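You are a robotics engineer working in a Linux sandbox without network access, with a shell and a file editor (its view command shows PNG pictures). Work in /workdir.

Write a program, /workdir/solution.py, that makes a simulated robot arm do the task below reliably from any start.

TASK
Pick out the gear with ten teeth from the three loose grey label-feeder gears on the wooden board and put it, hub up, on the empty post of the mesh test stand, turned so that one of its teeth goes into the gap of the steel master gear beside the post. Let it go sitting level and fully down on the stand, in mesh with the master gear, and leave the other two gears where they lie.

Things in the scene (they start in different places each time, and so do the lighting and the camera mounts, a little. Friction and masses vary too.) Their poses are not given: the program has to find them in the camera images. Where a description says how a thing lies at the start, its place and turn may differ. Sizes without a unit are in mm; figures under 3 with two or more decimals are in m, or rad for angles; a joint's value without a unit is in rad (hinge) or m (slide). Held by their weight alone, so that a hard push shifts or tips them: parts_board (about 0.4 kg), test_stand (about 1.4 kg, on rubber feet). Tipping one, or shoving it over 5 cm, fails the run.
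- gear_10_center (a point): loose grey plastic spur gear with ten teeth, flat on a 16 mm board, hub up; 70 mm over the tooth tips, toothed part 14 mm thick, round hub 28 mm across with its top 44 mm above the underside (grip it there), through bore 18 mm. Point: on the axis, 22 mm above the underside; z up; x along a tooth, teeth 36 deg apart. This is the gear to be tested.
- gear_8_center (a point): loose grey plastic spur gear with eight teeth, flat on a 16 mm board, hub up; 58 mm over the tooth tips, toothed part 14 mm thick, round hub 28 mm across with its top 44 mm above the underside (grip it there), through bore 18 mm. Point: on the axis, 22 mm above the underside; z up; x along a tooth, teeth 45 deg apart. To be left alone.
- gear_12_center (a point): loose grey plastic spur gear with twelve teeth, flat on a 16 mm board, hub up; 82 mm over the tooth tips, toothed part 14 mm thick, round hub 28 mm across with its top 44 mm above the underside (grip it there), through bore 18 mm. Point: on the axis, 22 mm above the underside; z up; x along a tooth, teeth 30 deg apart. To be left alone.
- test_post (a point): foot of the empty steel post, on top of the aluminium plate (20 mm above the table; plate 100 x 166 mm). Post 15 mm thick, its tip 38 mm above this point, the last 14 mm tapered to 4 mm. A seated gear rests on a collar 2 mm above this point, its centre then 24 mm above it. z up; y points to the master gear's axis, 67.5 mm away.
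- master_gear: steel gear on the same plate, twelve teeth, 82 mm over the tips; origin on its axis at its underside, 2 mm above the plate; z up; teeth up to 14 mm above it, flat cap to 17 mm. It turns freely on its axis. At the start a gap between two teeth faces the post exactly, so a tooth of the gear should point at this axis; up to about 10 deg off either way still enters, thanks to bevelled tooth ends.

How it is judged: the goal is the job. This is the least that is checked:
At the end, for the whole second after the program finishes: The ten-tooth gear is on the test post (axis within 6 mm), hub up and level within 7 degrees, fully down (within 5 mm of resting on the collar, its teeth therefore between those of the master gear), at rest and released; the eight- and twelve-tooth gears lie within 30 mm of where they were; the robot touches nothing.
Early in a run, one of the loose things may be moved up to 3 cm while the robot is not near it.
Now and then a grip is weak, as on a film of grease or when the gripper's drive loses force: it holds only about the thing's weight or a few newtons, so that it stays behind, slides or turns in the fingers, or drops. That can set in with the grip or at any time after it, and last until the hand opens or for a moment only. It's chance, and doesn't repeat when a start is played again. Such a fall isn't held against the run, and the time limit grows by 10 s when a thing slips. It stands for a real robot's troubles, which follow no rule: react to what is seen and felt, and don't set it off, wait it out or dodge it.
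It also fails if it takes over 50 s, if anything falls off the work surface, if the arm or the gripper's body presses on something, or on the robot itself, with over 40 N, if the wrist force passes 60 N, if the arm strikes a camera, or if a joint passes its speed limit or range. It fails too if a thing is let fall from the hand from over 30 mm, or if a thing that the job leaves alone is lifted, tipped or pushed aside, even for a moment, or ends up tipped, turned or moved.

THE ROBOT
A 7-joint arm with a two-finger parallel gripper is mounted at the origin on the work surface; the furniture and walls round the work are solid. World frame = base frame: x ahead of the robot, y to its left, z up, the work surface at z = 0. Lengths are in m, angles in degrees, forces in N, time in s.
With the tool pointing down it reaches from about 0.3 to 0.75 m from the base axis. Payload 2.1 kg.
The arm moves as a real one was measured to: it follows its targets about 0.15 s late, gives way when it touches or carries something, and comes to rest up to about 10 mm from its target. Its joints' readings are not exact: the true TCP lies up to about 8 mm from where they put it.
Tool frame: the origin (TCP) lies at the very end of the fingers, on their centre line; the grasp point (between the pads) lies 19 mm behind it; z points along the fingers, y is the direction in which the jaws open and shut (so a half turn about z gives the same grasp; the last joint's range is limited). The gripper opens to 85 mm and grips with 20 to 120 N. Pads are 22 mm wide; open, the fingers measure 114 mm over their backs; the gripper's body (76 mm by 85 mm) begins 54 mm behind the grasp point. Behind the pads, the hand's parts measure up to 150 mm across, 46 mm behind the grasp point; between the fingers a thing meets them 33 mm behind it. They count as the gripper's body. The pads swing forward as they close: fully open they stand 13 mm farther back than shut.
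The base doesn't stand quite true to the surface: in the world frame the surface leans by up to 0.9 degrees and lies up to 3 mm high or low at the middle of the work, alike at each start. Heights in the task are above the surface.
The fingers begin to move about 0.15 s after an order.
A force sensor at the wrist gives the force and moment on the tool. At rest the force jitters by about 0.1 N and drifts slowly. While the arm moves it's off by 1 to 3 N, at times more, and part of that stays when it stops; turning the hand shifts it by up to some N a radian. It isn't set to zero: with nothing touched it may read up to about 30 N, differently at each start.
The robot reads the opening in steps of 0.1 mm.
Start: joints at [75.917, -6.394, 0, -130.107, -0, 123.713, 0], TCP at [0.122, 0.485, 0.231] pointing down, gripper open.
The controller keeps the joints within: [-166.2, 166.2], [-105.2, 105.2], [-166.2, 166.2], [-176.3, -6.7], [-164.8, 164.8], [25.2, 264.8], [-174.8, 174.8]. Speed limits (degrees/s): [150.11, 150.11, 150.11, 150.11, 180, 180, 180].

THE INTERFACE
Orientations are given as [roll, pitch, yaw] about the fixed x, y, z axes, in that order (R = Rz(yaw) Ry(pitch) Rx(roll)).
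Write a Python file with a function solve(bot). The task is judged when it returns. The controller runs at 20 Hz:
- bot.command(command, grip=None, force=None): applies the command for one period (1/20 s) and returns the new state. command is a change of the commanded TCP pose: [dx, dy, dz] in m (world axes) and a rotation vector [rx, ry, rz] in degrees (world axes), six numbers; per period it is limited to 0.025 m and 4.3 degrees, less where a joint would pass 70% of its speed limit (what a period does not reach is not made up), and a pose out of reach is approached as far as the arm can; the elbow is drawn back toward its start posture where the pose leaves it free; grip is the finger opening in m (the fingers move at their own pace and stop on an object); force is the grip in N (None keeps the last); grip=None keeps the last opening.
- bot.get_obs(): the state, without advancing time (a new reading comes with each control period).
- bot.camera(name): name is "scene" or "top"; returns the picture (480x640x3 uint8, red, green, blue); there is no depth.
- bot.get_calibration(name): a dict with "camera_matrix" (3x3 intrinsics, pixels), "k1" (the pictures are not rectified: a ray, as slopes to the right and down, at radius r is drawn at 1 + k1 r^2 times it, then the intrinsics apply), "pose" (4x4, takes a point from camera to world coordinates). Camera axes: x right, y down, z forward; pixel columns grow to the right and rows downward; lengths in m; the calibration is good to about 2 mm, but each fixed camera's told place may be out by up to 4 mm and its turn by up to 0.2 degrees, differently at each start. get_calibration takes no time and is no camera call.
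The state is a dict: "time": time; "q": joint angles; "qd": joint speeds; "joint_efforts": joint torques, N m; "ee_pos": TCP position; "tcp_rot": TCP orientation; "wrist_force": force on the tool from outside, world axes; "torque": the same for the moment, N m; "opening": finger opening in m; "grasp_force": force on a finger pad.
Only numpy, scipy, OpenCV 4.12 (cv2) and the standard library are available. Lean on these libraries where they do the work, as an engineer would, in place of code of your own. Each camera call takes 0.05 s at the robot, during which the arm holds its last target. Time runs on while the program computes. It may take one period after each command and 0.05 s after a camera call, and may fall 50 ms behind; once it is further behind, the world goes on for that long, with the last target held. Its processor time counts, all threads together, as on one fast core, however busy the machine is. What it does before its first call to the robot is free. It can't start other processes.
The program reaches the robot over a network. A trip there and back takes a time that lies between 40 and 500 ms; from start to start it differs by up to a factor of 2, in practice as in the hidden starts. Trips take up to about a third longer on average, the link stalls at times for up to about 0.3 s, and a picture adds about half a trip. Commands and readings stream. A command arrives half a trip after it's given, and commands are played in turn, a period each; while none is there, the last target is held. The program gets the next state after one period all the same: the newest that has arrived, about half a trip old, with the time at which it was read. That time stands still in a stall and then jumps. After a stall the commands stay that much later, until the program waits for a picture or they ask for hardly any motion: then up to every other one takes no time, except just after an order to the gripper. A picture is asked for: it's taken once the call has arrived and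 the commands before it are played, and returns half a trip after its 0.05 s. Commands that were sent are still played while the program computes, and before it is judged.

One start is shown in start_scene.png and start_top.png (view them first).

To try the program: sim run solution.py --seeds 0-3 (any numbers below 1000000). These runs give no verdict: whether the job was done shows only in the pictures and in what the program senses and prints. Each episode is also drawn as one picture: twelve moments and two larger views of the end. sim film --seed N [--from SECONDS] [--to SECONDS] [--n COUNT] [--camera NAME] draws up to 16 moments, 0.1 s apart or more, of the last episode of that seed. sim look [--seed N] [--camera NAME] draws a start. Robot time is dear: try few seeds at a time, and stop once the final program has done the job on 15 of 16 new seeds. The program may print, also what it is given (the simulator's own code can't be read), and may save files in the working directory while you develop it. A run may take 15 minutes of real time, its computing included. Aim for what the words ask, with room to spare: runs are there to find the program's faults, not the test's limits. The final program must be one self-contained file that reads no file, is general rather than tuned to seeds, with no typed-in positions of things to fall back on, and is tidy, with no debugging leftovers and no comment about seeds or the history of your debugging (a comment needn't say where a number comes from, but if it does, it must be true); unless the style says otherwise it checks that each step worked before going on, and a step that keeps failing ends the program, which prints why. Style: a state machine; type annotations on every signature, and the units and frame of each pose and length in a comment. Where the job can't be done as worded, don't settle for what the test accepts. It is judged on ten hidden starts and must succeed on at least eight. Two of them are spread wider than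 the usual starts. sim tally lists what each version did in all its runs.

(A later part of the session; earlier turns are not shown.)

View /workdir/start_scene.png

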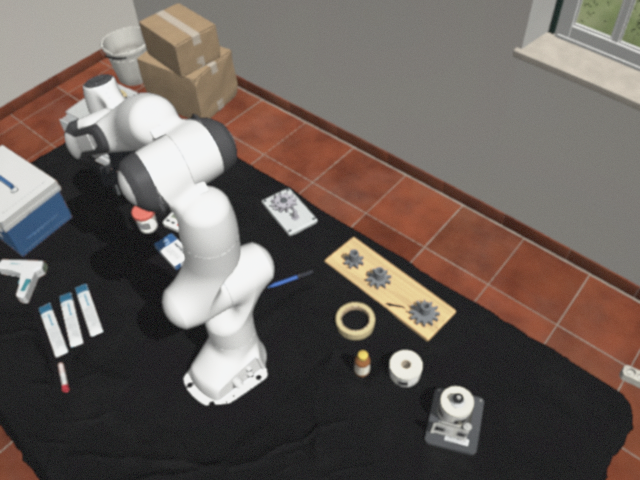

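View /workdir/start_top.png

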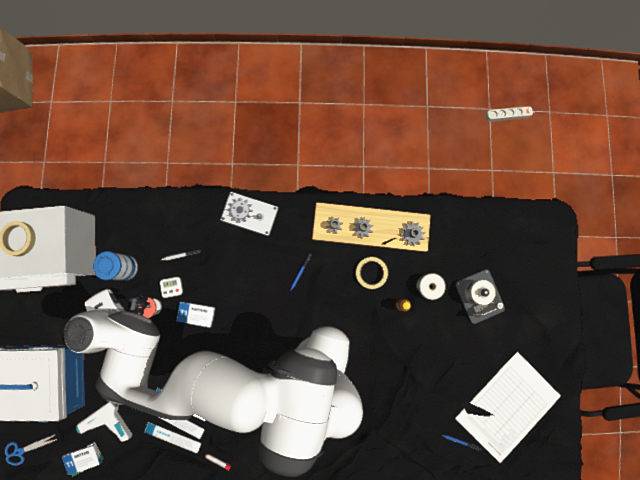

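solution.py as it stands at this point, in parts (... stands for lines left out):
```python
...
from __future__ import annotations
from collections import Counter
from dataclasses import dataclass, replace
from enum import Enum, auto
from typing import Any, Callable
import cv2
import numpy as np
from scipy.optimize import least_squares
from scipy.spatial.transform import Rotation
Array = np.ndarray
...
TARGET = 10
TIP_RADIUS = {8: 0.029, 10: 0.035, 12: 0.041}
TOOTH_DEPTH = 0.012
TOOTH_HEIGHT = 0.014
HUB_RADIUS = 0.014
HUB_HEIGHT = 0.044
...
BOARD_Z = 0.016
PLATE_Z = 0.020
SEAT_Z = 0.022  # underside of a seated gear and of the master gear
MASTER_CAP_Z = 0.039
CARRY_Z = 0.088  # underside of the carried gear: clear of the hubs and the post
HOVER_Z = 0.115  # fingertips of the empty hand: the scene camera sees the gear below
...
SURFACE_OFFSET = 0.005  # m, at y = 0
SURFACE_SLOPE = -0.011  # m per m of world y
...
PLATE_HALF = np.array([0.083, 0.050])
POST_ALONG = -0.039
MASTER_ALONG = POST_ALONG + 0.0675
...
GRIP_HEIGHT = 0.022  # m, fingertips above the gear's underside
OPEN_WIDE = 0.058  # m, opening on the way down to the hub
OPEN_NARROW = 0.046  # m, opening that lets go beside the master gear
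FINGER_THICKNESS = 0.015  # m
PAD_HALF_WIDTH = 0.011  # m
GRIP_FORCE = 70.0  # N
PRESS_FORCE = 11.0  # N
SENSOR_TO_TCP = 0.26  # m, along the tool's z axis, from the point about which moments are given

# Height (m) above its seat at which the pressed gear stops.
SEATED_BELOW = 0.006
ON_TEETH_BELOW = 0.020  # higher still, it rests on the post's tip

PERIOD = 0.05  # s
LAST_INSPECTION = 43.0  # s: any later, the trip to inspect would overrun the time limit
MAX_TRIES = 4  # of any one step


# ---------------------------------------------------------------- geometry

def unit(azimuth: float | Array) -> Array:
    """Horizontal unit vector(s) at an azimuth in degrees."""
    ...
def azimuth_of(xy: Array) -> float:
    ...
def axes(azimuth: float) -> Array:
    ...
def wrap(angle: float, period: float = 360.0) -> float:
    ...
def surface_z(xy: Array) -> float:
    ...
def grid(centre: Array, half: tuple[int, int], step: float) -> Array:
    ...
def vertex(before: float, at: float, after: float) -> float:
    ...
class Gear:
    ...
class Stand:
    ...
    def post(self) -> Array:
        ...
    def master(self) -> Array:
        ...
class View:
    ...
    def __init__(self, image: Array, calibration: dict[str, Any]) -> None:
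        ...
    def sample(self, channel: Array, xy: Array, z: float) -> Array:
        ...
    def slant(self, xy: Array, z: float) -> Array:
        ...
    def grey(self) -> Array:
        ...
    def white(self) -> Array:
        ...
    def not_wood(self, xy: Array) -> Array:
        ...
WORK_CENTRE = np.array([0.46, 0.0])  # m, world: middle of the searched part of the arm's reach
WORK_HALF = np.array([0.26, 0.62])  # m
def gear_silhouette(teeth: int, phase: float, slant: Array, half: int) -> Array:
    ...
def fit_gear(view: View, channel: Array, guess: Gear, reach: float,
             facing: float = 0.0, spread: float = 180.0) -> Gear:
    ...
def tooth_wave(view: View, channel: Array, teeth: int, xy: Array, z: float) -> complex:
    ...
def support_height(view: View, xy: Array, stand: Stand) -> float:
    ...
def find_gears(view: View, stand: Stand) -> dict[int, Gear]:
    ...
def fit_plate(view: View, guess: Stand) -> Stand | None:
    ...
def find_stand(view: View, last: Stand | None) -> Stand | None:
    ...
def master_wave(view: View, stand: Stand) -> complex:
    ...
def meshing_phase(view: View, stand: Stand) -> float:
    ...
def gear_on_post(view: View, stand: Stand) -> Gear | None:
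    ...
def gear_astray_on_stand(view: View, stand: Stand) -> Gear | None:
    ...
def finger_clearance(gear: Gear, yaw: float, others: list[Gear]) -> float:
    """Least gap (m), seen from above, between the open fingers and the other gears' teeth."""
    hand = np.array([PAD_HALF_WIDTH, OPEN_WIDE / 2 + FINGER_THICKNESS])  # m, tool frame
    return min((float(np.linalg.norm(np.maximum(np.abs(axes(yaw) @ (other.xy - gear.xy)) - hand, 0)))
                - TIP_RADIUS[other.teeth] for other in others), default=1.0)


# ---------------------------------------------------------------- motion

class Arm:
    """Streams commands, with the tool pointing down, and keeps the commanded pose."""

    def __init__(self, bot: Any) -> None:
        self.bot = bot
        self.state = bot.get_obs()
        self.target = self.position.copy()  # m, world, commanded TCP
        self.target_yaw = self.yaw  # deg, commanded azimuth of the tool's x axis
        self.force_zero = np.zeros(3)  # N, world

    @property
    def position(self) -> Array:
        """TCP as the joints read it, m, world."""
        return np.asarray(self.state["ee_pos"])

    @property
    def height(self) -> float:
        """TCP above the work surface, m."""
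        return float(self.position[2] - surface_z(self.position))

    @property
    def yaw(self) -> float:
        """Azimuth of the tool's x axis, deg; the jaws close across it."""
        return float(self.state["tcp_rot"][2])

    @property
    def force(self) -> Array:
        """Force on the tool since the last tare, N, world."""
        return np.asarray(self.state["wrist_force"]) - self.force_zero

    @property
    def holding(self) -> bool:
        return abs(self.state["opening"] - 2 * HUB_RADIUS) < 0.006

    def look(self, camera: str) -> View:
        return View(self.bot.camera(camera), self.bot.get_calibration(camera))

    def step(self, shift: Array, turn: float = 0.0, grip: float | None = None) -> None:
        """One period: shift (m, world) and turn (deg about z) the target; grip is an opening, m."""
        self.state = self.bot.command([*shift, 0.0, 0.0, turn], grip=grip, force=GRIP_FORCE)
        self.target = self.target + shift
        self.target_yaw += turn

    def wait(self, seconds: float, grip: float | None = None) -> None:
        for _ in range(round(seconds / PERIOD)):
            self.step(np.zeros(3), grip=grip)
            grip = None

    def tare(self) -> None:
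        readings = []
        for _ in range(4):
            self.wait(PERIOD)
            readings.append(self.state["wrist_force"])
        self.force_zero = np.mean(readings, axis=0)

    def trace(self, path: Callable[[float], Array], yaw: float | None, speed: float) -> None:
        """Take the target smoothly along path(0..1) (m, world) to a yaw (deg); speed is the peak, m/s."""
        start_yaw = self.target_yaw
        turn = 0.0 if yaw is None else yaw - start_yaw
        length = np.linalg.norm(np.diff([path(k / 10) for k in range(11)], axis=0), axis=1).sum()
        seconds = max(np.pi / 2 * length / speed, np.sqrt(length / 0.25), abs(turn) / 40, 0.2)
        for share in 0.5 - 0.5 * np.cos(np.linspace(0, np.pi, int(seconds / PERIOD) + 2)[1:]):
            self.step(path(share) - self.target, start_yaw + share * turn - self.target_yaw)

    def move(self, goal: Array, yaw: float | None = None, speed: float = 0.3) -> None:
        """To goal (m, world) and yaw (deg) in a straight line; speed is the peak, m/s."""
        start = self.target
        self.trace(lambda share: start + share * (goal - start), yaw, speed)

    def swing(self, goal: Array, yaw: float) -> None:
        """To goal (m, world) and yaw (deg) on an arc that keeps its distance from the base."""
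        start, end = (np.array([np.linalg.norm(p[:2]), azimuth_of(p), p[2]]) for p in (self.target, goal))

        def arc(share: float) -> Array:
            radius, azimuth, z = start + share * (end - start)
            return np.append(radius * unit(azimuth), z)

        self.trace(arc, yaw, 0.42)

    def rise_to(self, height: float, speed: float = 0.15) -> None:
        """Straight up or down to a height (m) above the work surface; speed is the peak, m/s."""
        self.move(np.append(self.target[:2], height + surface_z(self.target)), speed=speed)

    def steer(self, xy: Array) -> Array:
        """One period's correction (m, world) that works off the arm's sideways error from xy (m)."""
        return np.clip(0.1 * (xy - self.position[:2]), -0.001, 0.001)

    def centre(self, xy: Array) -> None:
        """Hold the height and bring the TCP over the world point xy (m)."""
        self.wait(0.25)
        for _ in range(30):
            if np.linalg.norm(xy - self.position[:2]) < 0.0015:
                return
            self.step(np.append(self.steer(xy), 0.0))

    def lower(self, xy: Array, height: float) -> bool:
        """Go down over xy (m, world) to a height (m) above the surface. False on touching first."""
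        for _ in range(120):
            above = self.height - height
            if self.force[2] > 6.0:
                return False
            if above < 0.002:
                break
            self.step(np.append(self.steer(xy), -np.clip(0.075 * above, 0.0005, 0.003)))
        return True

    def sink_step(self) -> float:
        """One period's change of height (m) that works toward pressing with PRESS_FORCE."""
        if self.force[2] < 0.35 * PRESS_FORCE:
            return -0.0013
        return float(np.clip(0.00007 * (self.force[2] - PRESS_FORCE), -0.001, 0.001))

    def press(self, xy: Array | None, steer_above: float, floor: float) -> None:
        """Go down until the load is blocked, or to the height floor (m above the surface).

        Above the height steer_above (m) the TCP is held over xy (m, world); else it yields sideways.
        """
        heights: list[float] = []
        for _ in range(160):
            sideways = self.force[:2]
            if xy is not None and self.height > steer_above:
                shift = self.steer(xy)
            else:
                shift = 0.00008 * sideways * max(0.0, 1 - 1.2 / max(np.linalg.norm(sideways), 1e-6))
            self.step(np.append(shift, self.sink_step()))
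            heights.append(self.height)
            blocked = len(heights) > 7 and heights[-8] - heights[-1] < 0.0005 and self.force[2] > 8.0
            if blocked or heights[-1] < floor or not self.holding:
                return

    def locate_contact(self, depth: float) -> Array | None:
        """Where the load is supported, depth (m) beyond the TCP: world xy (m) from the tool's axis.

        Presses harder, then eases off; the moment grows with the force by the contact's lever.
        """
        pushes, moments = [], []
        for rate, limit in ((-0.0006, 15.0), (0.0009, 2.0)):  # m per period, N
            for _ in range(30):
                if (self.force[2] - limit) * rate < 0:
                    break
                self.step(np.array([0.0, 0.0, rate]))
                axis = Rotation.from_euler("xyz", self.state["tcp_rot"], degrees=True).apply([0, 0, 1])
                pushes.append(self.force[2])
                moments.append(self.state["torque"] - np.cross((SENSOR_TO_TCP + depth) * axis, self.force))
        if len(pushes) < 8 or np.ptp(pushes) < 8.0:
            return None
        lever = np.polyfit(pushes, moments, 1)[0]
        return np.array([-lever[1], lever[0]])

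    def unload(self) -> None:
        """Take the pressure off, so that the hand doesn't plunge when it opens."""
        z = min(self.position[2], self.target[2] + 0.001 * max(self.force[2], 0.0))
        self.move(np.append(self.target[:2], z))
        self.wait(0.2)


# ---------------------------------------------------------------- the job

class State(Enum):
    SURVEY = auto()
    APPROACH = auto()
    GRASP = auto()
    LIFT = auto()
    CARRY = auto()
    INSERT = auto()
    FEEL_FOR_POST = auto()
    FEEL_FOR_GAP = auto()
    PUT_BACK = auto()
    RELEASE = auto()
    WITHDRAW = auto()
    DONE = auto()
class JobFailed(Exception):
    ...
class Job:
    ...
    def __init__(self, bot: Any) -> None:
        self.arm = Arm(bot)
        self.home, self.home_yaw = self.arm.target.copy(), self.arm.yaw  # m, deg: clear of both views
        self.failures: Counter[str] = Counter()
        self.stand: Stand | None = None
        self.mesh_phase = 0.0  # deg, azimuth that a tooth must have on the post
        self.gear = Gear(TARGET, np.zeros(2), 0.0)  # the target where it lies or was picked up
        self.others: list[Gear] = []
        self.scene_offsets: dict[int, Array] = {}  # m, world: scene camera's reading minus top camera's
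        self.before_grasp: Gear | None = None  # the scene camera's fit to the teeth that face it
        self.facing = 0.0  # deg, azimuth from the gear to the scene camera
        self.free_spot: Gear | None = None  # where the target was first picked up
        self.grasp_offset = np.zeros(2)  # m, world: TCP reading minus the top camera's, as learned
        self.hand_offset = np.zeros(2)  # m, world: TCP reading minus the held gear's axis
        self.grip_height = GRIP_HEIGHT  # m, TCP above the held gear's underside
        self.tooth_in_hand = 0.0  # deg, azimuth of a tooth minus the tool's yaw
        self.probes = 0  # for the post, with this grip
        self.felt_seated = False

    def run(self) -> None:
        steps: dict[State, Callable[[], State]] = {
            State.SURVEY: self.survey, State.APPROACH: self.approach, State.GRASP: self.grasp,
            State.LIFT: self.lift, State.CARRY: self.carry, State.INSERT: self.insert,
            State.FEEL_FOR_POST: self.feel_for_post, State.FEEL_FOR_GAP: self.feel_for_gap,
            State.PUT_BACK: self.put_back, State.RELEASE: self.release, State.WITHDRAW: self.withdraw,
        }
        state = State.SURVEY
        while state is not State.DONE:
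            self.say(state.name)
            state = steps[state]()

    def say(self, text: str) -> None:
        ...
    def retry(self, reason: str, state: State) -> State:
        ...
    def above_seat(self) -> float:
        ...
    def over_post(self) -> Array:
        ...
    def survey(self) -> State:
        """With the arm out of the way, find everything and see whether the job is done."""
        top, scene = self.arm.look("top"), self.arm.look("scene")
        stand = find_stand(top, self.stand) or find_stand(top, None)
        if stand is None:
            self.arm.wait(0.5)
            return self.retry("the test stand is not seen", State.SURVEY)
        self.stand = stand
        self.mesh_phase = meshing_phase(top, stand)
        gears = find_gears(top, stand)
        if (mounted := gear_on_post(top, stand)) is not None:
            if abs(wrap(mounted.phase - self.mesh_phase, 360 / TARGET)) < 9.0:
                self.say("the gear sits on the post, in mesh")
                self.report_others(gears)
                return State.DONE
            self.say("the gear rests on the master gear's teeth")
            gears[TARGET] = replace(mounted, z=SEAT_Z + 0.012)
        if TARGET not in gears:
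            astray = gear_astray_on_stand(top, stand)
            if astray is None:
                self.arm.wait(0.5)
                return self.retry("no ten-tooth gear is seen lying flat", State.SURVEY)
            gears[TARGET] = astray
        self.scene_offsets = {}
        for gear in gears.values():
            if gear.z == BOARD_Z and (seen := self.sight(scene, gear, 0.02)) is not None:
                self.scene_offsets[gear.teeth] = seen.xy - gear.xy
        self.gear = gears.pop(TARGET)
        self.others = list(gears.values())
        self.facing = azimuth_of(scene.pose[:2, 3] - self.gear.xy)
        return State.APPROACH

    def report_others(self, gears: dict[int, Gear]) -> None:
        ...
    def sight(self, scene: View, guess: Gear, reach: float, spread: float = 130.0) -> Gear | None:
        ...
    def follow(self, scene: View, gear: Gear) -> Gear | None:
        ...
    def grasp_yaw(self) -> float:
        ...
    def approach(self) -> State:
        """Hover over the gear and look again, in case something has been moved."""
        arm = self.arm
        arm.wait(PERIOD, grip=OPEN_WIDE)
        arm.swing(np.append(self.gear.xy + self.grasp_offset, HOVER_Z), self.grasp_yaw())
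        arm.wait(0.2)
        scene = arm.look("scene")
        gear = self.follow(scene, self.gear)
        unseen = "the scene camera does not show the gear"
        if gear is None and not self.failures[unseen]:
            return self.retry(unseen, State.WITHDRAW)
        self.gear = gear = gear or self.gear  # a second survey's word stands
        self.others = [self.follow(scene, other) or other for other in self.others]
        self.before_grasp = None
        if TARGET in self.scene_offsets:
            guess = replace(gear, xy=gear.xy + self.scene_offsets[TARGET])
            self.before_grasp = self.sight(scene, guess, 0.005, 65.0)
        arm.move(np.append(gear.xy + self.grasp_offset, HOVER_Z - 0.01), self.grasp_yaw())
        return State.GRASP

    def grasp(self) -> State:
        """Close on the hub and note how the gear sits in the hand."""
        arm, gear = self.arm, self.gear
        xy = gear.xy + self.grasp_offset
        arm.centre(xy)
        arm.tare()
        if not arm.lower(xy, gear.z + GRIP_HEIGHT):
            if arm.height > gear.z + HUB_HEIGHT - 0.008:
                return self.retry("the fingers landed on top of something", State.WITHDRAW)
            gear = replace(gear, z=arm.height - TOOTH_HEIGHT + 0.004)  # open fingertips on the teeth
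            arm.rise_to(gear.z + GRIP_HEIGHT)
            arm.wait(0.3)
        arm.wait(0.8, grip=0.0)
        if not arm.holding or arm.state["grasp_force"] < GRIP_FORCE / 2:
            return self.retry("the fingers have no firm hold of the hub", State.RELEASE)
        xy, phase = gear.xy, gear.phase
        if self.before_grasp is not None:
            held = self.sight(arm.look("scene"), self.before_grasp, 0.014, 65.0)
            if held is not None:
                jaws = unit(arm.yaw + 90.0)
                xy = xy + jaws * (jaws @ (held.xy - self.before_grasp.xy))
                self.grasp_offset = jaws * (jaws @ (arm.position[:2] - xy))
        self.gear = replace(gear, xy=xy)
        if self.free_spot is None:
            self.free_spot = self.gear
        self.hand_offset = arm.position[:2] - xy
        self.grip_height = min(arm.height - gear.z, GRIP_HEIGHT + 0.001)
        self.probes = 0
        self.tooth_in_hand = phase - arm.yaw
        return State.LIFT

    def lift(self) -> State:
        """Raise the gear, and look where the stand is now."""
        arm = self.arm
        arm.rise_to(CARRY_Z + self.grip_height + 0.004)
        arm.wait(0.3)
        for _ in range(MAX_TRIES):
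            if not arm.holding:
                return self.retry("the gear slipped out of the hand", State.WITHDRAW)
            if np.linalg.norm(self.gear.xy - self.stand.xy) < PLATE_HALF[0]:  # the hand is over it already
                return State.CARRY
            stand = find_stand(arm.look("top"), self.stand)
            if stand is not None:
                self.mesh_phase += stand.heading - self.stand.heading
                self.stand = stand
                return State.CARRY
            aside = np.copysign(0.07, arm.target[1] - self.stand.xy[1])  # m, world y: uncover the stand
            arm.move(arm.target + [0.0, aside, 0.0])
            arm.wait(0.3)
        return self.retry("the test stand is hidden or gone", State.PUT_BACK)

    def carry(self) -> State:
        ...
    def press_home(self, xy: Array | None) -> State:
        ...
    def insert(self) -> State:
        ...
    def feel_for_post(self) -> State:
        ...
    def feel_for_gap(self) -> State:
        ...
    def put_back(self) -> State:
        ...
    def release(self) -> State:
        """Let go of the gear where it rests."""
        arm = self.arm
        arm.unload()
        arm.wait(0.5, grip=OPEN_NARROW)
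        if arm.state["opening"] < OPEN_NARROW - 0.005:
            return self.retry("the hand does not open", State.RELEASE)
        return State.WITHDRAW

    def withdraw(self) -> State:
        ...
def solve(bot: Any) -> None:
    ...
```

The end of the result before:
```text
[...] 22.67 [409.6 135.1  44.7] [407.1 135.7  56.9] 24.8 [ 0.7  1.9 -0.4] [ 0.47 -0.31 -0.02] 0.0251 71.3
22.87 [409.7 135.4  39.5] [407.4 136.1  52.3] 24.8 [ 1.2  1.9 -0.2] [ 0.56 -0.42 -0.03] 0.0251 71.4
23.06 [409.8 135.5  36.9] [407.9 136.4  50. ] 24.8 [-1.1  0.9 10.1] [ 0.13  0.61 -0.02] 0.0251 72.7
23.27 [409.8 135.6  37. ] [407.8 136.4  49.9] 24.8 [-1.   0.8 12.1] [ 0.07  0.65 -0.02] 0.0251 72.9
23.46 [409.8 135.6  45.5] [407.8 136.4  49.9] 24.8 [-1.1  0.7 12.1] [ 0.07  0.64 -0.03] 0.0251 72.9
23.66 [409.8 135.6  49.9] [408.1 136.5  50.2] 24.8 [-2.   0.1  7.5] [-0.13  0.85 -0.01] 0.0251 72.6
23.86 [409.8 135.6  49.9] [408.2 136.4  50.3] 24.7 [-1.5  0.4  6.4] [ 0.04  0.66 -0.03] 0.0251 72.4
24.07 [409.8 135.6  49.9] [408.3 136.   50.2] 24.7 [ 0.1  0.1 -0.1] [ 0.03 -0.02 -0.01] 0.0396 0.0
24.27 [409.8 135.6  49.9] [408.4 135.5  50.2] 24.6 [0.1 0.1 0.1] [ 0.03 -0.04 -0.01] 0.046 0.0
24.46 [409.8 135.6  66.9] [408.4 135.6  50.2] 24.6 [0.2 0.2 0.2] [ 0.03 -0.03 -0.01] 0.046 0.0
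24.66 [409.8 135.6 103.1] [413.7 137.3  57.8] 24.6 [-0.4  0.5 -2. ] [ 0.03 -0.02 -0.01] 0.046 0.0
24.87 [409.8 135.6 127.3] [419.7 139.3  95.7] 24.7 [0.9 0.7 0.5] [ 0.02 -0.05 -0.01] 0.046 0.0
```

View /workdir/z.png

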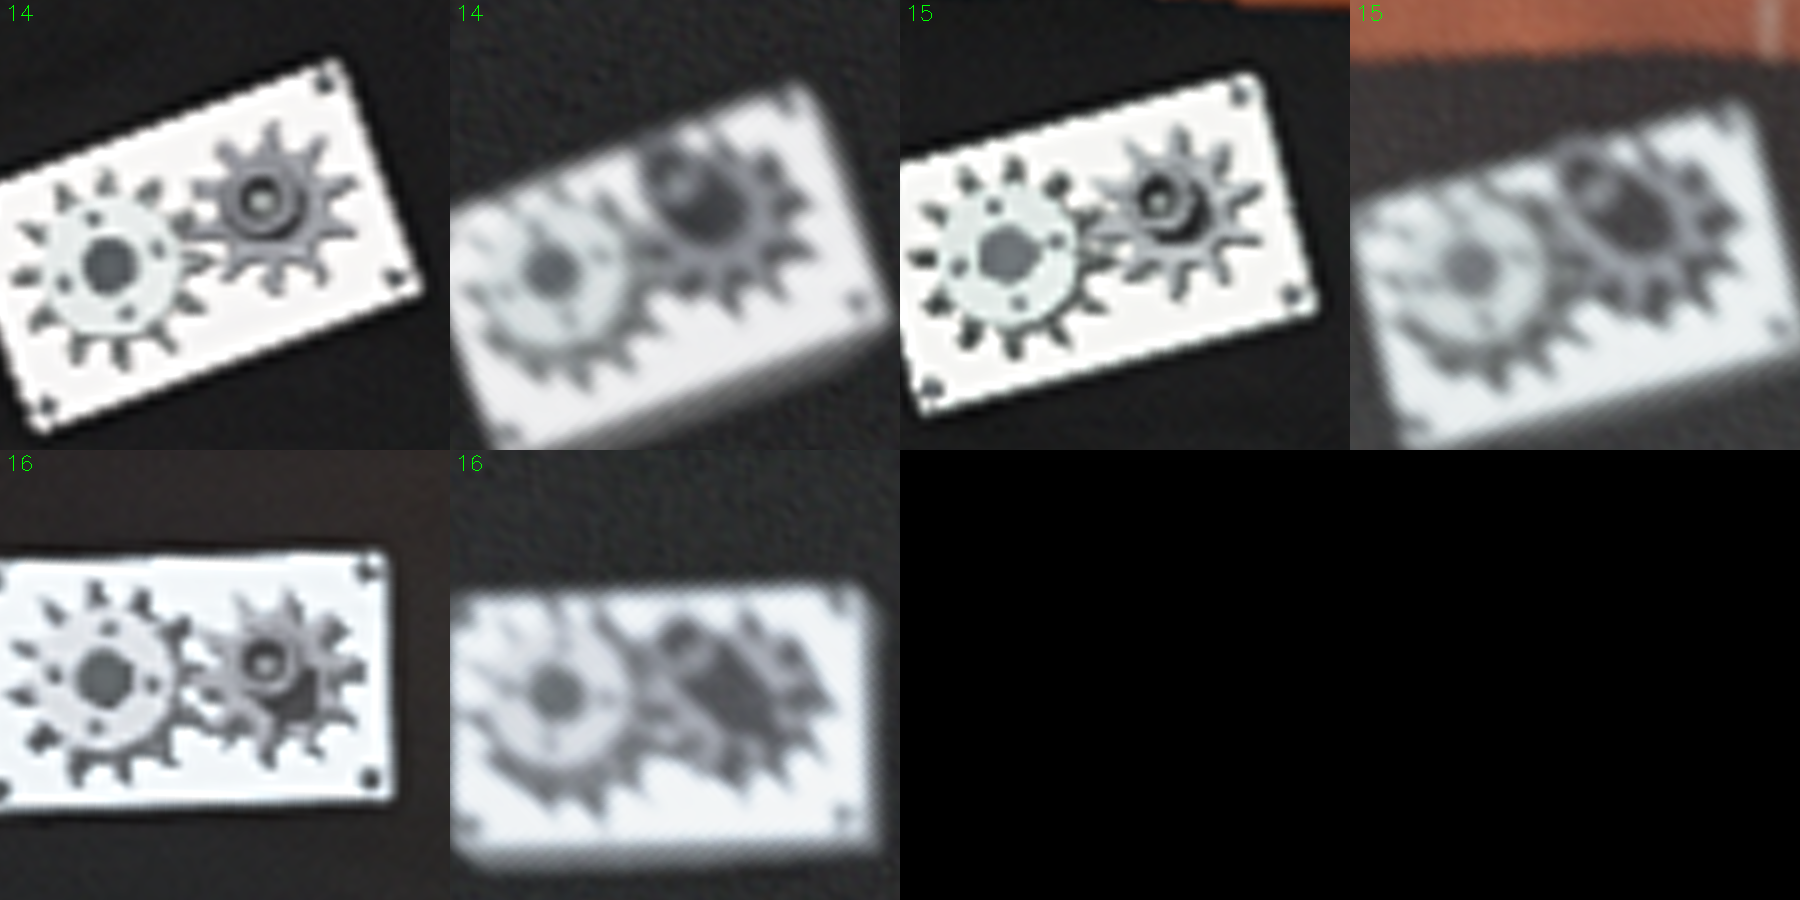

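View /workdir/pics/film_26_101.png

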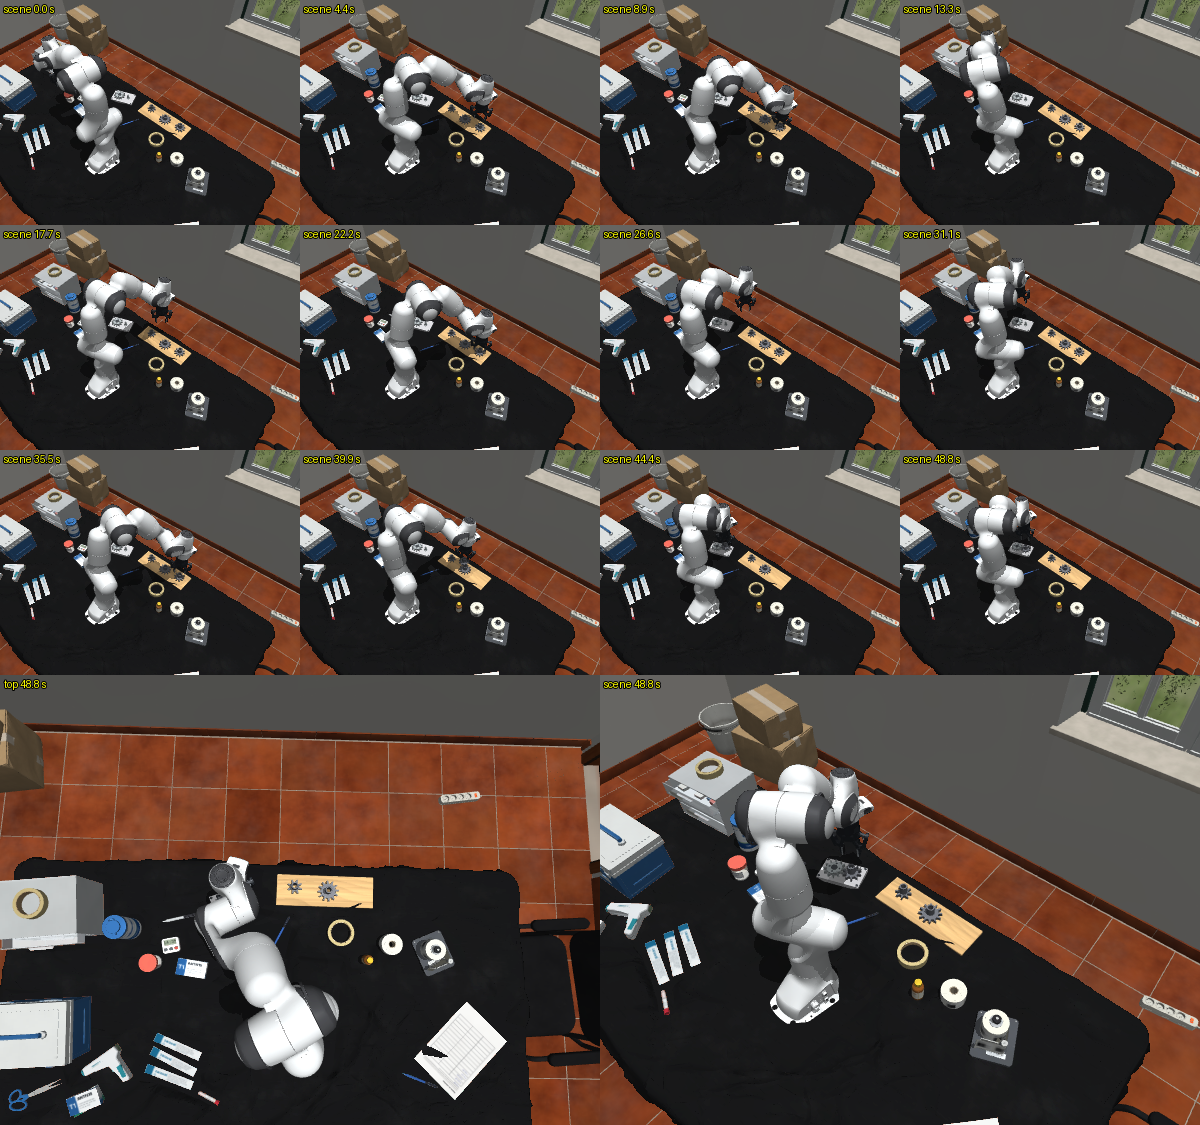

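```bash
cd /workdir; python3 - <<'E'
s=open('solution.py').read()
def r(a,b):
    global s
    assert s.count(a)==1,(s.count(a),a)
    s=s.replace(a,b)
r("MAX_TRIES = 4","MAX_TRIES = 5")
r('''    def wait(self, seconds: float, grip: float | None = None) -> None:
        for _ in range(round(seconds / PERIOD)):
            self.step(np.zeros(3), grip=grip)
            grip = None
''','''    def wait(self, seconds: float) -> None:
        for _ in range(round(seconds / PERIOD)):
            self.step(np.zeros(3))

    def set_fingers(self, opening: float) -> None:
        """Order an opening (m) and wait until the fingers have moved and come to rest."""
        start, still = self.state["opening"], 0
        self.step(np.zeros(3), grip=opening)
        for _ in range(30):
            before = self.state
            self.wait(PERIOD)
            now = self.state["opening"]
            moved = abs(now - start) > 0.002 or abs(now - opening) < 0.002
            if self.state["time"] > before["time"]:
                still = still + 1 if moved and abs(now - before["opening"]) < 0.0003 else 0
            if still >= 3:
                return
''')
r("arm.wait(PERIOD, grip=OPEN_WIDE)","arm.step(np.zeros(3), grip=OPEN_WIDE)")
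r("arm.wait(0.5, grip=OPEN_NARROW)","arm.set_fingers(OPEN_NARROW)")
r("    GRASP = auto()\n","    DESCEND = auto()\n    GRASP = auto()\n")
r("""            State.SURVEY: self.survey, State.APPROACH: self.approach, State.GRASP: self.grasp,
            State.LIFT: self.lift, State.CARRY: self.carry, State.INSERT: self.insert,
            State.FEEL_FOR_POST: self.feel_for_post, State.FEEL_FOR_GAP: self.feel_for_gap,
            State.PUT_BACK: self.put_back, State.RELEASE: self.release, State.WITHDRAW: self.withdraw,
""","".join(f"            State.{n.upper()}: self.{n},\n" for n in "survey approach descend grasp lift carry insert feel_for_post feel_for_gap put_back release withdraw".split()))
a=s.index("        return State.GRASP\n");b=s.index("        xy, phase = gear.xy, gear.phase\n")
s=s[:a]+'''        return State.DESCEND

    def descend(self) -> State:
        """Bring the open fingers down on either side of the hub."""
        arm = self.arm
        self.undisturbed = False
        xy = self.gear.xy + self.grasp_offset
        arm.centre(xy)
        arm.tare()
        if not arm.lower(xy, self.gear.z + GRIP_HEIGHT):
            if arm.height > self.gear.z + HUB_HEIGHT - 0.008:
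                return self.retry("the fingers landed on top of something", State.WITHDRAW)
            # The fingertips, 4 mm behind the TCP at this opening, have met the teeth.
            self.gear = replace(self.gear, z=arm.height + 0.004 - TOOTH_HEIGHT)
            arm.rise_to(self.gear.z + GRIP_HEIGHT)
            arm.wait(0.3)
        return State.GRASP

    def grasp(self) -> State:
        """Close on the hub and note how the gear sits in the hand."""
        arm, gear = self.arm, self.gear
        arm.set_fingers(0.0)
        if not arm.holding:
            return self.retry("the fingers missed the hub", State.RELEASE)
        if arm.state["grasp_force"] < GRIP_FORCE / 2:
            arm.set_fingers(OPEN_NARROW)
            return self.retry("the grip is weak", State.GRASP)
'''+s[b:]
r("        xy, phase = gear.xy, gear.phase\n","        xy = gear.xy\n")
r("self.tooth_in_hand = phase - arm.yaw","self.tooth_in_hand = gear.phase - arm.yaw")
r("""        self.gear = replace(gear, xy=xy)
        if self.free_spot is None:
            self.free_spot = self.gear
""","""        if self.free_spot is None:
            self.free_spot = replace(gear, xy=xy)
""")
r("if gear is None and not self.failures[unseen]:","if gear is None and not (self.undisturbed and self.failures[unseen]):")
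r("        self.others: list[Gear] = []\n","        self.undisturbed = False  # the hand has not been down at the target since the survey\n        self.others: list[Gear] = []\n")
r("        self.others = list(gears.values())\n","        self.undisturbed = True\n        self.others = list(gears.values())\n")
r("""        arm.wait(0.3)
        for _ in range(MAX_TRIES):
""","""        arm.wait(0.3)
        if not arm.holding and TARGET in self.scene_offsets:
            return self.retry("the gear stayed behind", State.APPROACH)
        for _ in range(MAX_TRIES):
""")
r("# the target where it lies or was picked up","# the target where it was last seen lying")
open('solution.py','w').write(s)
E
cat > dev/if.py <<'E'
import sys; sys.path[:0]=['/workdir']
import solution as S
def solve(b):
    class J(S.Job):
        n=0
        def lift(s):
            s.n+=1
            if s.n==1:
                s.arm.set_fingers(.04);s.arm.rise_to(.08);s.arm.set_fingers(0.)
            return super().lift()
        def carry(s):
            if s.n==2: return S.State.PUT_BACK
            return super().carry()
    J(b).run()
E
sim run dev/if.py --seeds 12
```

```text
seed 12: ran (46.39 s, 1.57 s of it while the program computed)
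  peaks (forces smoothed over 0.04 s; joint_speed as a share of its limit): {'wrist_N': 10.24, 'joint_speed': 0.22}
  printed:
      0.0 s  SURVEY
      0.0 s  APPROACH
      4.6 s  DESCEND
      7.6 s  GRASP
      8.3 s  LIFT
     10.8 s  the gear stayed behind
     10.8 s  APPROACH
     11.9 s  DESCEND
     14.8 s  GRASP
     15.4 s  LIFT
     16.8 s  CARRY
     16.8 s  PUT_BACK
     22.0 s  RELEASE
     23.0 s  WITHDRAW
     26.9 s  SURVEY
     26.9 s  APPROACH
     31.6 s  DESCEND
     34.4 s  GRASP
     35.2 s  LIFT
     36.6 s  CARRY
     39.9 s  INSERT
     43.3 s  stopped 1.6 mm above the seat
     43.3 s  RELEASE
     44.3 s  WITHDRAW
     45.0 s  the gear was felt to seat; there is no time left to look
seed 12 drawn, picture: /workdir/pics/film_30_12.png
1 run
```

```bash
cd /workdir; f(){ grep -vE " s  (SURVEY|APPROACH|DESCEND|GRASP|LIFT|CARRY|INSERT|RELEASE|WITHDRAW)$|printed|drawn" | sed 's/peaks.*limit)://'; }; sim run solution.py --seeds 200-207 | tee o2.txt | f
```

```text
seed 200: ran (22.87 s, 1.11 s of it while the program computed)
   {'wrist_N': 14.25, 'joint_speed': 0.26}
     17.2 s  stopped 1.5 mm above the seat
     20.7 s  the gear sits on the post, in mesh
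     20.7 s  the 8-tooth gear lies 0.0 mm from where it was
     20.7 s  the 12-tooth gear lies 1.7 mm from where it was
seed 201: ran (23.12 s, 1.13 s of it while the program computed)
   {'wrist_N': 15.31, 'joint_speed': 0.22}
     17.0 s  stopped 0.7 mm above the seat
     20.9 s  the gear sits on the post, in mesh
     20.9 s  the 8-tooth gear lies 0.0 mm from where it was
     20.9 s  the 12-tooth gear lies 0.4 mm from where it was
seed 202: ran (23.65 s, 1.12 s of it while the program computed)
   {'wrist_N': 10.12, 'joint_speed': 0.23}
     18.2 s  stopped 0.3 mm above the seat
     21.7 s  the gear sits on the post, in mesh
     21.7 s  the 8-tooth gear lies 0.6 mm from where it was
     21.7 s  the 12-tooth gear lies 0.1 mm from where it was
seed 203: ran (20.62 s, 1.11 s of it while the program computed)
   {'wrist_N': 8.24, 'joint_speed': 0.21}
     15.1 s  stopped 1.2 mm above the seat
     18.5 s  the gear sits on the post, in mesh
     18.5 s  the 8-tooth gear lies 0.9 mm from where it was
     18.5 s  the 12-tooth gear lies 0.1 mm from where it was
seed 204: ran (21.23 s, 1.1 s of it while the program computed)
   {'wrist_N': 8.25, 'joint_speed': 0.21}
     15.9 s  stopped 1.1 mm above the seat
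     19.2 s  the gear sits on the post, in mesh
     19.2 s  the 8-tooth gear lies 0.0 mm from where it was
     19.2 s  the 12-tooth gear lies 0.1 mm from where it was
seed 205: ran (23.68 s, 1.1 s of it while the program computed)
   {'wrist_N': 8.44, 'joint_speed': 0.22}
     18.1 s  stopped 0.6 mm above the seat
     21.6 s  the gear sits on the post, in mesh
     21.6 s  the 8-tooth gear lies 0.5 mm from where it was
     21.6 s  the 12-tooth gear lies 0.0 mm from where it was
seed 206: ran (21.17 s, 1.12 s of it while the program computed)
   {'wrist_N': 8.23, 'joint_speed': 0.21}
     15.2 s  stopped 0.5 mm above the seat
     19.1 s  the gear sits on the post, in mesh
     19.1 s  the 8-tooth gear lies 0.2 mm from where it was
     19.1 s  the 12-tooth gear lies 0.0 mm from where it was
seed 207: ran (24.21 s, 1.11 s of it while the program computed)
   {'wrist_N': 10.27, 'joint_speed': 0.23}
     18.7 s  stopped 0.8 mm above the seat
     22.1 s  the gear sits on the post, in mesh
     22.1 s  the 8-tooth gear lies 0.5 mm from where it was
     22.1 s  the 12-tooth gear lies 1.0 mm from where it was
8 run
```

```bash
cd /workdir; f(){ grep -vE " s  (SURVEY|APPROACH|DESCEND|GRASP|LIFT|CARRY|INSERT|RELEASE|WITHDRAW)$|printed|drawn" | sed 's/peaks.*limit)://'; }; sim run solution.py --seeds 208-215 | tee o3.txt | f
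python3 - <<'E'
import cv2,re
P=re.findall(r'seed (\d+) drawn, picture: (\S+)',open('o2.txt').read()+open('o3.txt').read());T=[]
for s,p in P:
    t=cv2.resize(cv2.imread(p)[835:945,150:460],None,fx=2,fy=2,interpolation=cv2.INTER_CUBIC);cv2.putText(t,s,(5,20),0,.7,(0,255,0),2);T.append(t)
while len(T)%3:T.append(T[0]*0)
cv2.imwrite('z.png',cv2.vconcat([cv2.hconcat(T[i:i+3]) for i in range(0,len(T),3)]))
E
sim tally; grep -n "print" solution.py; python3 -m pyflakes solution.py 2>/dev/null
```

View /workdir/z.png

```text
seed 208: ran (24.49 s, 1.09 s of it while the program computed)
   {'wrist_N': 14.1, 'joint_speed': 0.24}
     18.7 s  stopped 0.4 mm above the seat
     22.3 s  the gear sits on the post, in mesh
     22.3 s  the 8-tooth gear lies 0.6 mm from where it was
     22.3 s  the 12-tooth gear lies 0.2 mm from where it was
seed 209: ran (20.74 s, 1.12 s of it while the program computed)
   {'wrist_N': 12.31, 'joint_speed': 0.24}
     15.0 s  stopped 0.8 mm above the seat
     18.7 s  the gear sits on the post, in mesh
     18.7 s  the 8-tooth gear lies 0.2 mm from where it was
     18.7 s  the 12-tooth gear lies 0.1 mm from where it was
seed 210: ran (23.35 s, 1.11 s of it while the program computed)
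   {'wrist_N': 10.99, 'joint_speed': 0.26}
     17.7 s  stopped 0.6 mm above the seat
     21.4 s  the gear sits on the post, in mesh
     21.4 s  the 8-tooth gear lies 1.5 mm from where it was
     21.4 s  the 12-tooth gear lies 0.1 mm from where it was
seed 211: ran (22.01 s, 1.1 s of it while the program computed)
   {'wrist_N': 13.77, 'joint_speed': 0.24}
     16.4 s  stopped 1.2 mm above the seat
     19.9 s  the gear sits on the post, in mesh
     19.9 s  the 8-tooth gear lies 0.2 mm from where it was
     19.9 s  the 12-tooth gear lies 0.3 mm from where it was
seed 212: ran (24.77 s, 1.1 s of it while the program computed)
   {'wrist_N': 15.05, 'joint_speed': 0.24}
     18.7 s  stopped 0.5 mm above the seat
     22.5 s  the gear sits on the post, in mesh
     22.5 s  the 8-tooth gear lies 1.3 mm from where it was
     22.5 s  the 12-tooth gear lies 1.7 mm from where it was
seed 213: ran (24.22 s, 1.11 s of it while the program computed)
   {'wrist_N': 11.57, 'joint_speed': 0.23}
     18.6 s  stopped 0.4 mm above the seat
     22.1 s  the gear sits on the post, in mesh
     22.1 s  the 8-tooth gear lies 1.5 mm from where it was
     22.1 s  the 12-tooth gear lies 1.5 mm from where it was
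seed 214: ran (23.02 s, 1.12 s of it while the program computed)
   {'wrist_N': 16.56, 'joint_speed': 0.27}
     17.3 s  stopped 1.1 mm above the seat
     20.8 s  the gear sits on the post, in mesh
     20.8 s  the 8-tooth gear lies 0.1 mm from where it was
     20.8 s  the 12-tooth gear lies 1.6 mm from where it was
seed 215: ran (25.54 s, 1.11 s of it while the program computed)
   {'wrist_N': 21.31, 'joint_speed': 0.22}
      9.6 s  the grip is weak
     19.4 s  stopped 0.3 mm above the seat
     23.3 s  the gear sits on the post, in mesh
     23.3 s  the 8-tooth gear lies 0.1 mm from where it was
     23.3 s  the 12-tooth gear lies 2.4 mm from where it was
8 run
version 1, dev/grab.py: 2 runs, on seeds 0-1; peak wrist force 0 N, highest fall 0 mm, largest shift of a thing to be left alone 0 mm
version 2, dev/e1.py: 1 runs, on seeds 1; peak wrist force 23 N, highest fall 0 mm, largest shift of a thing to be left alone 0 mm
version 3, dev/w.py: 7 runs, on seeds 0-3,101-102,105; peak wrist force 15 N, highest fall 0 mm, largest shift of a thing to be left alone 0 mm
version 4, dev/e2.py: 4 runs, on seeds 0-1,4,7; peak wrist force 14 N, highest fall 0 mm, largest shift of a thing to be left alone 0 mm
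version 5, dev/ia.py: 2 runs, on seeds 4; peak wrist force 16 N, highest fall 0 mm, largest shift of a thing to be left alone 0 mm
version 6, dev/ib.py: 1 runs, on seeds 5; peak wrist force 12 N, highest fall 0 mm, largest shift of a thing to be left alone 0 mm
version 7, dev/ic.py: 2 runs, on seeds 7; peak wrist force 18 N, highest fall 58 mm, largest shift of a thing to be left alone 0 mm
version 8, dev/id.py: 1 runs, on seeds 8; peak wrist force 18 N, highest fall 0 mm, largest shift of a thing to be left alone 0 mm
version 9, dev/ie.py: 1 runs, on seeds 11; peak wrist force 8 N, highest fall 52 mm, largest shift of a thing to be left alone 0 mm
version 10, solution.py: 8 runs, on seeds 100-107; peak wrist force 16 N, highest fall 0 mm, largest shift of a thing to be left alone 0 mm
version 11, dev/if.py: 1 runs, on seeds 12; peak wrist force 10 N, highest fall 0 mm, largest shift of a thing to be left alone 0 mm
version 12, solution.py as it stands: 16 runs, on seeds 200-215; peak wrist force 21 N, highest fall 0 mm, largest shift of a thing to be left alone 0 mm
593:        print(f"{self.arm.state['time']:5.1f} s  {text}")
851:        print(f"Giving up: {failure}")
```

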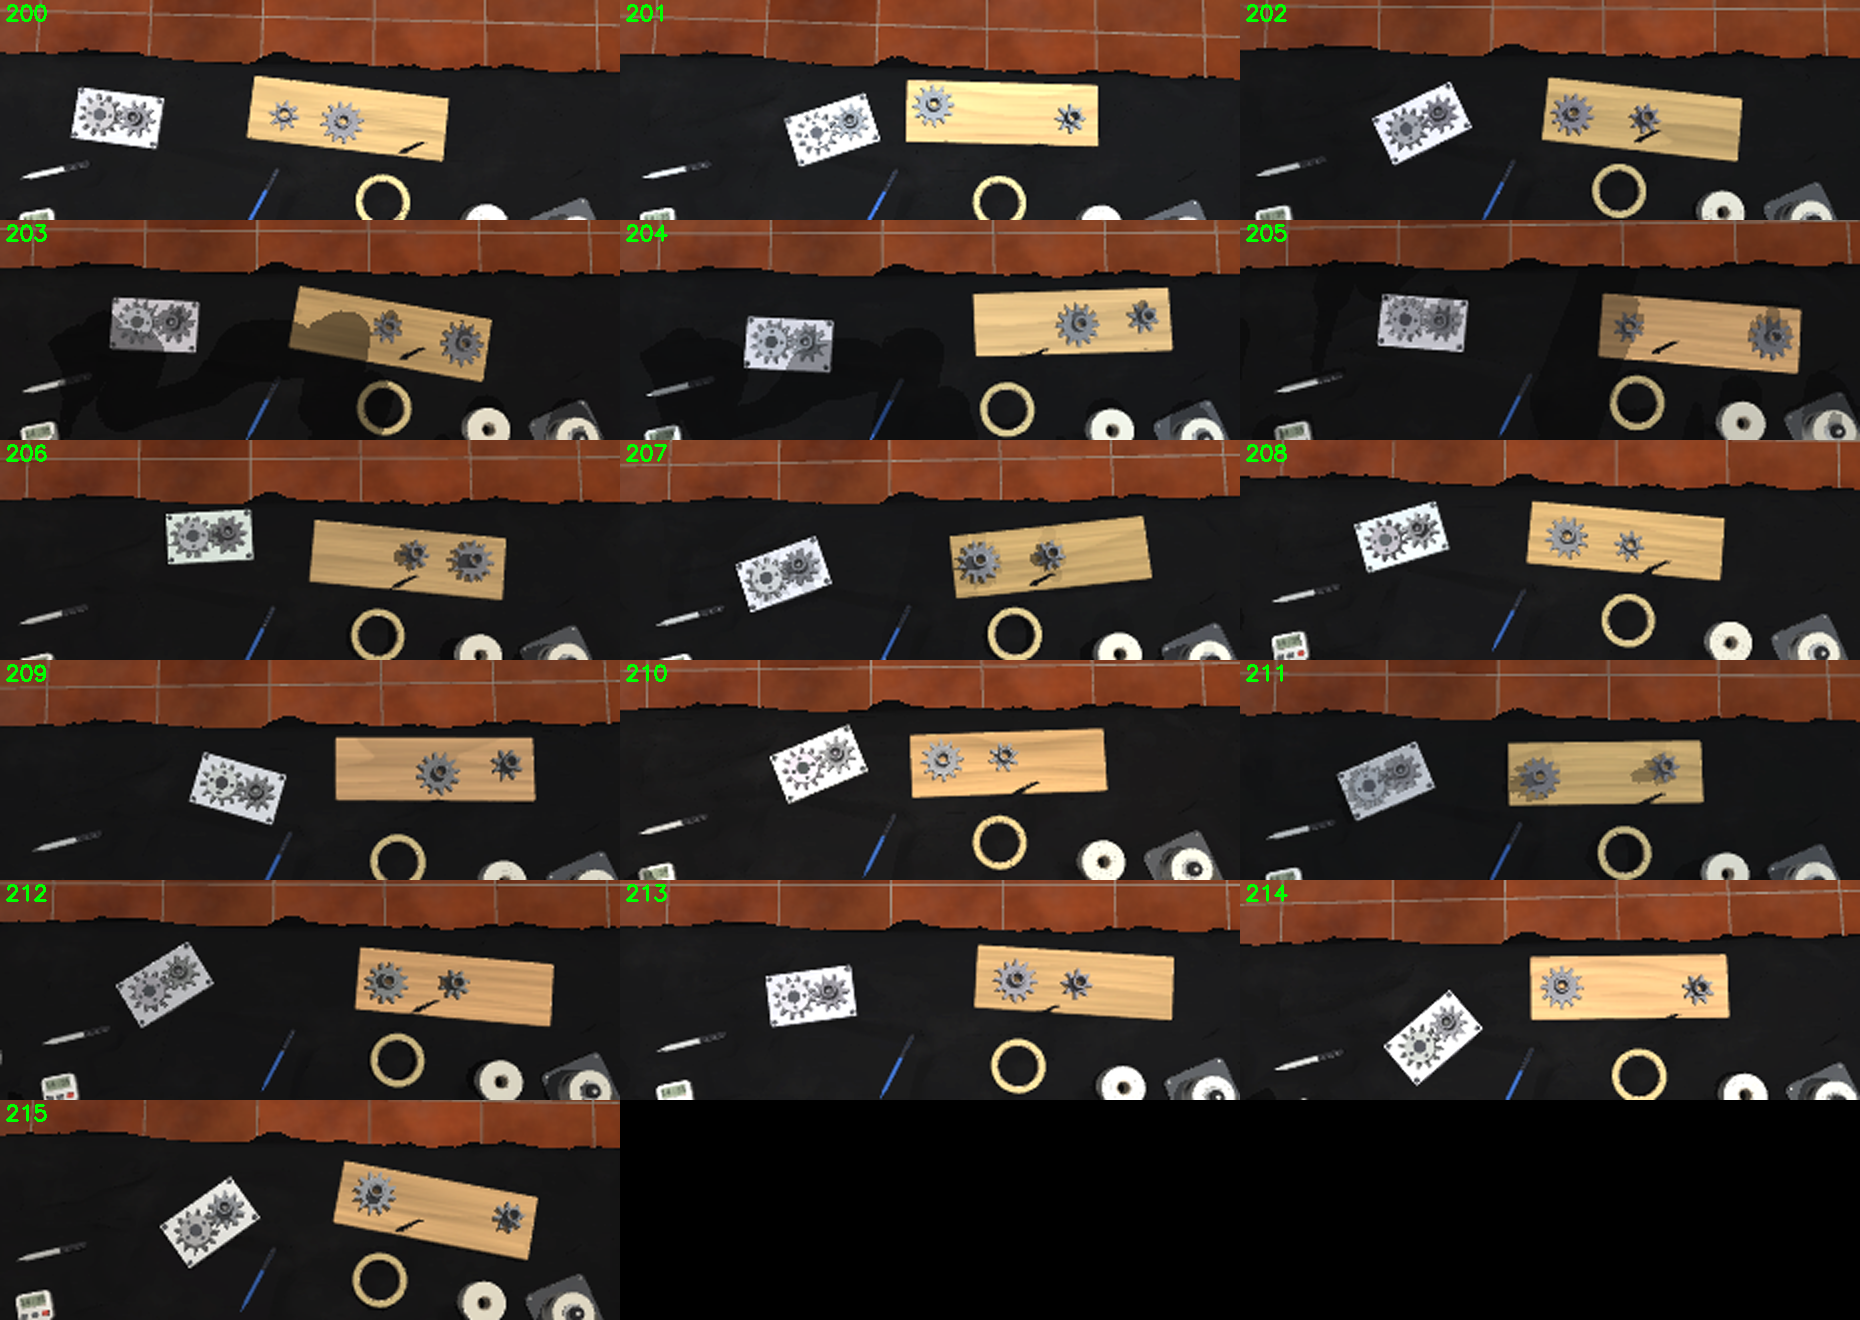

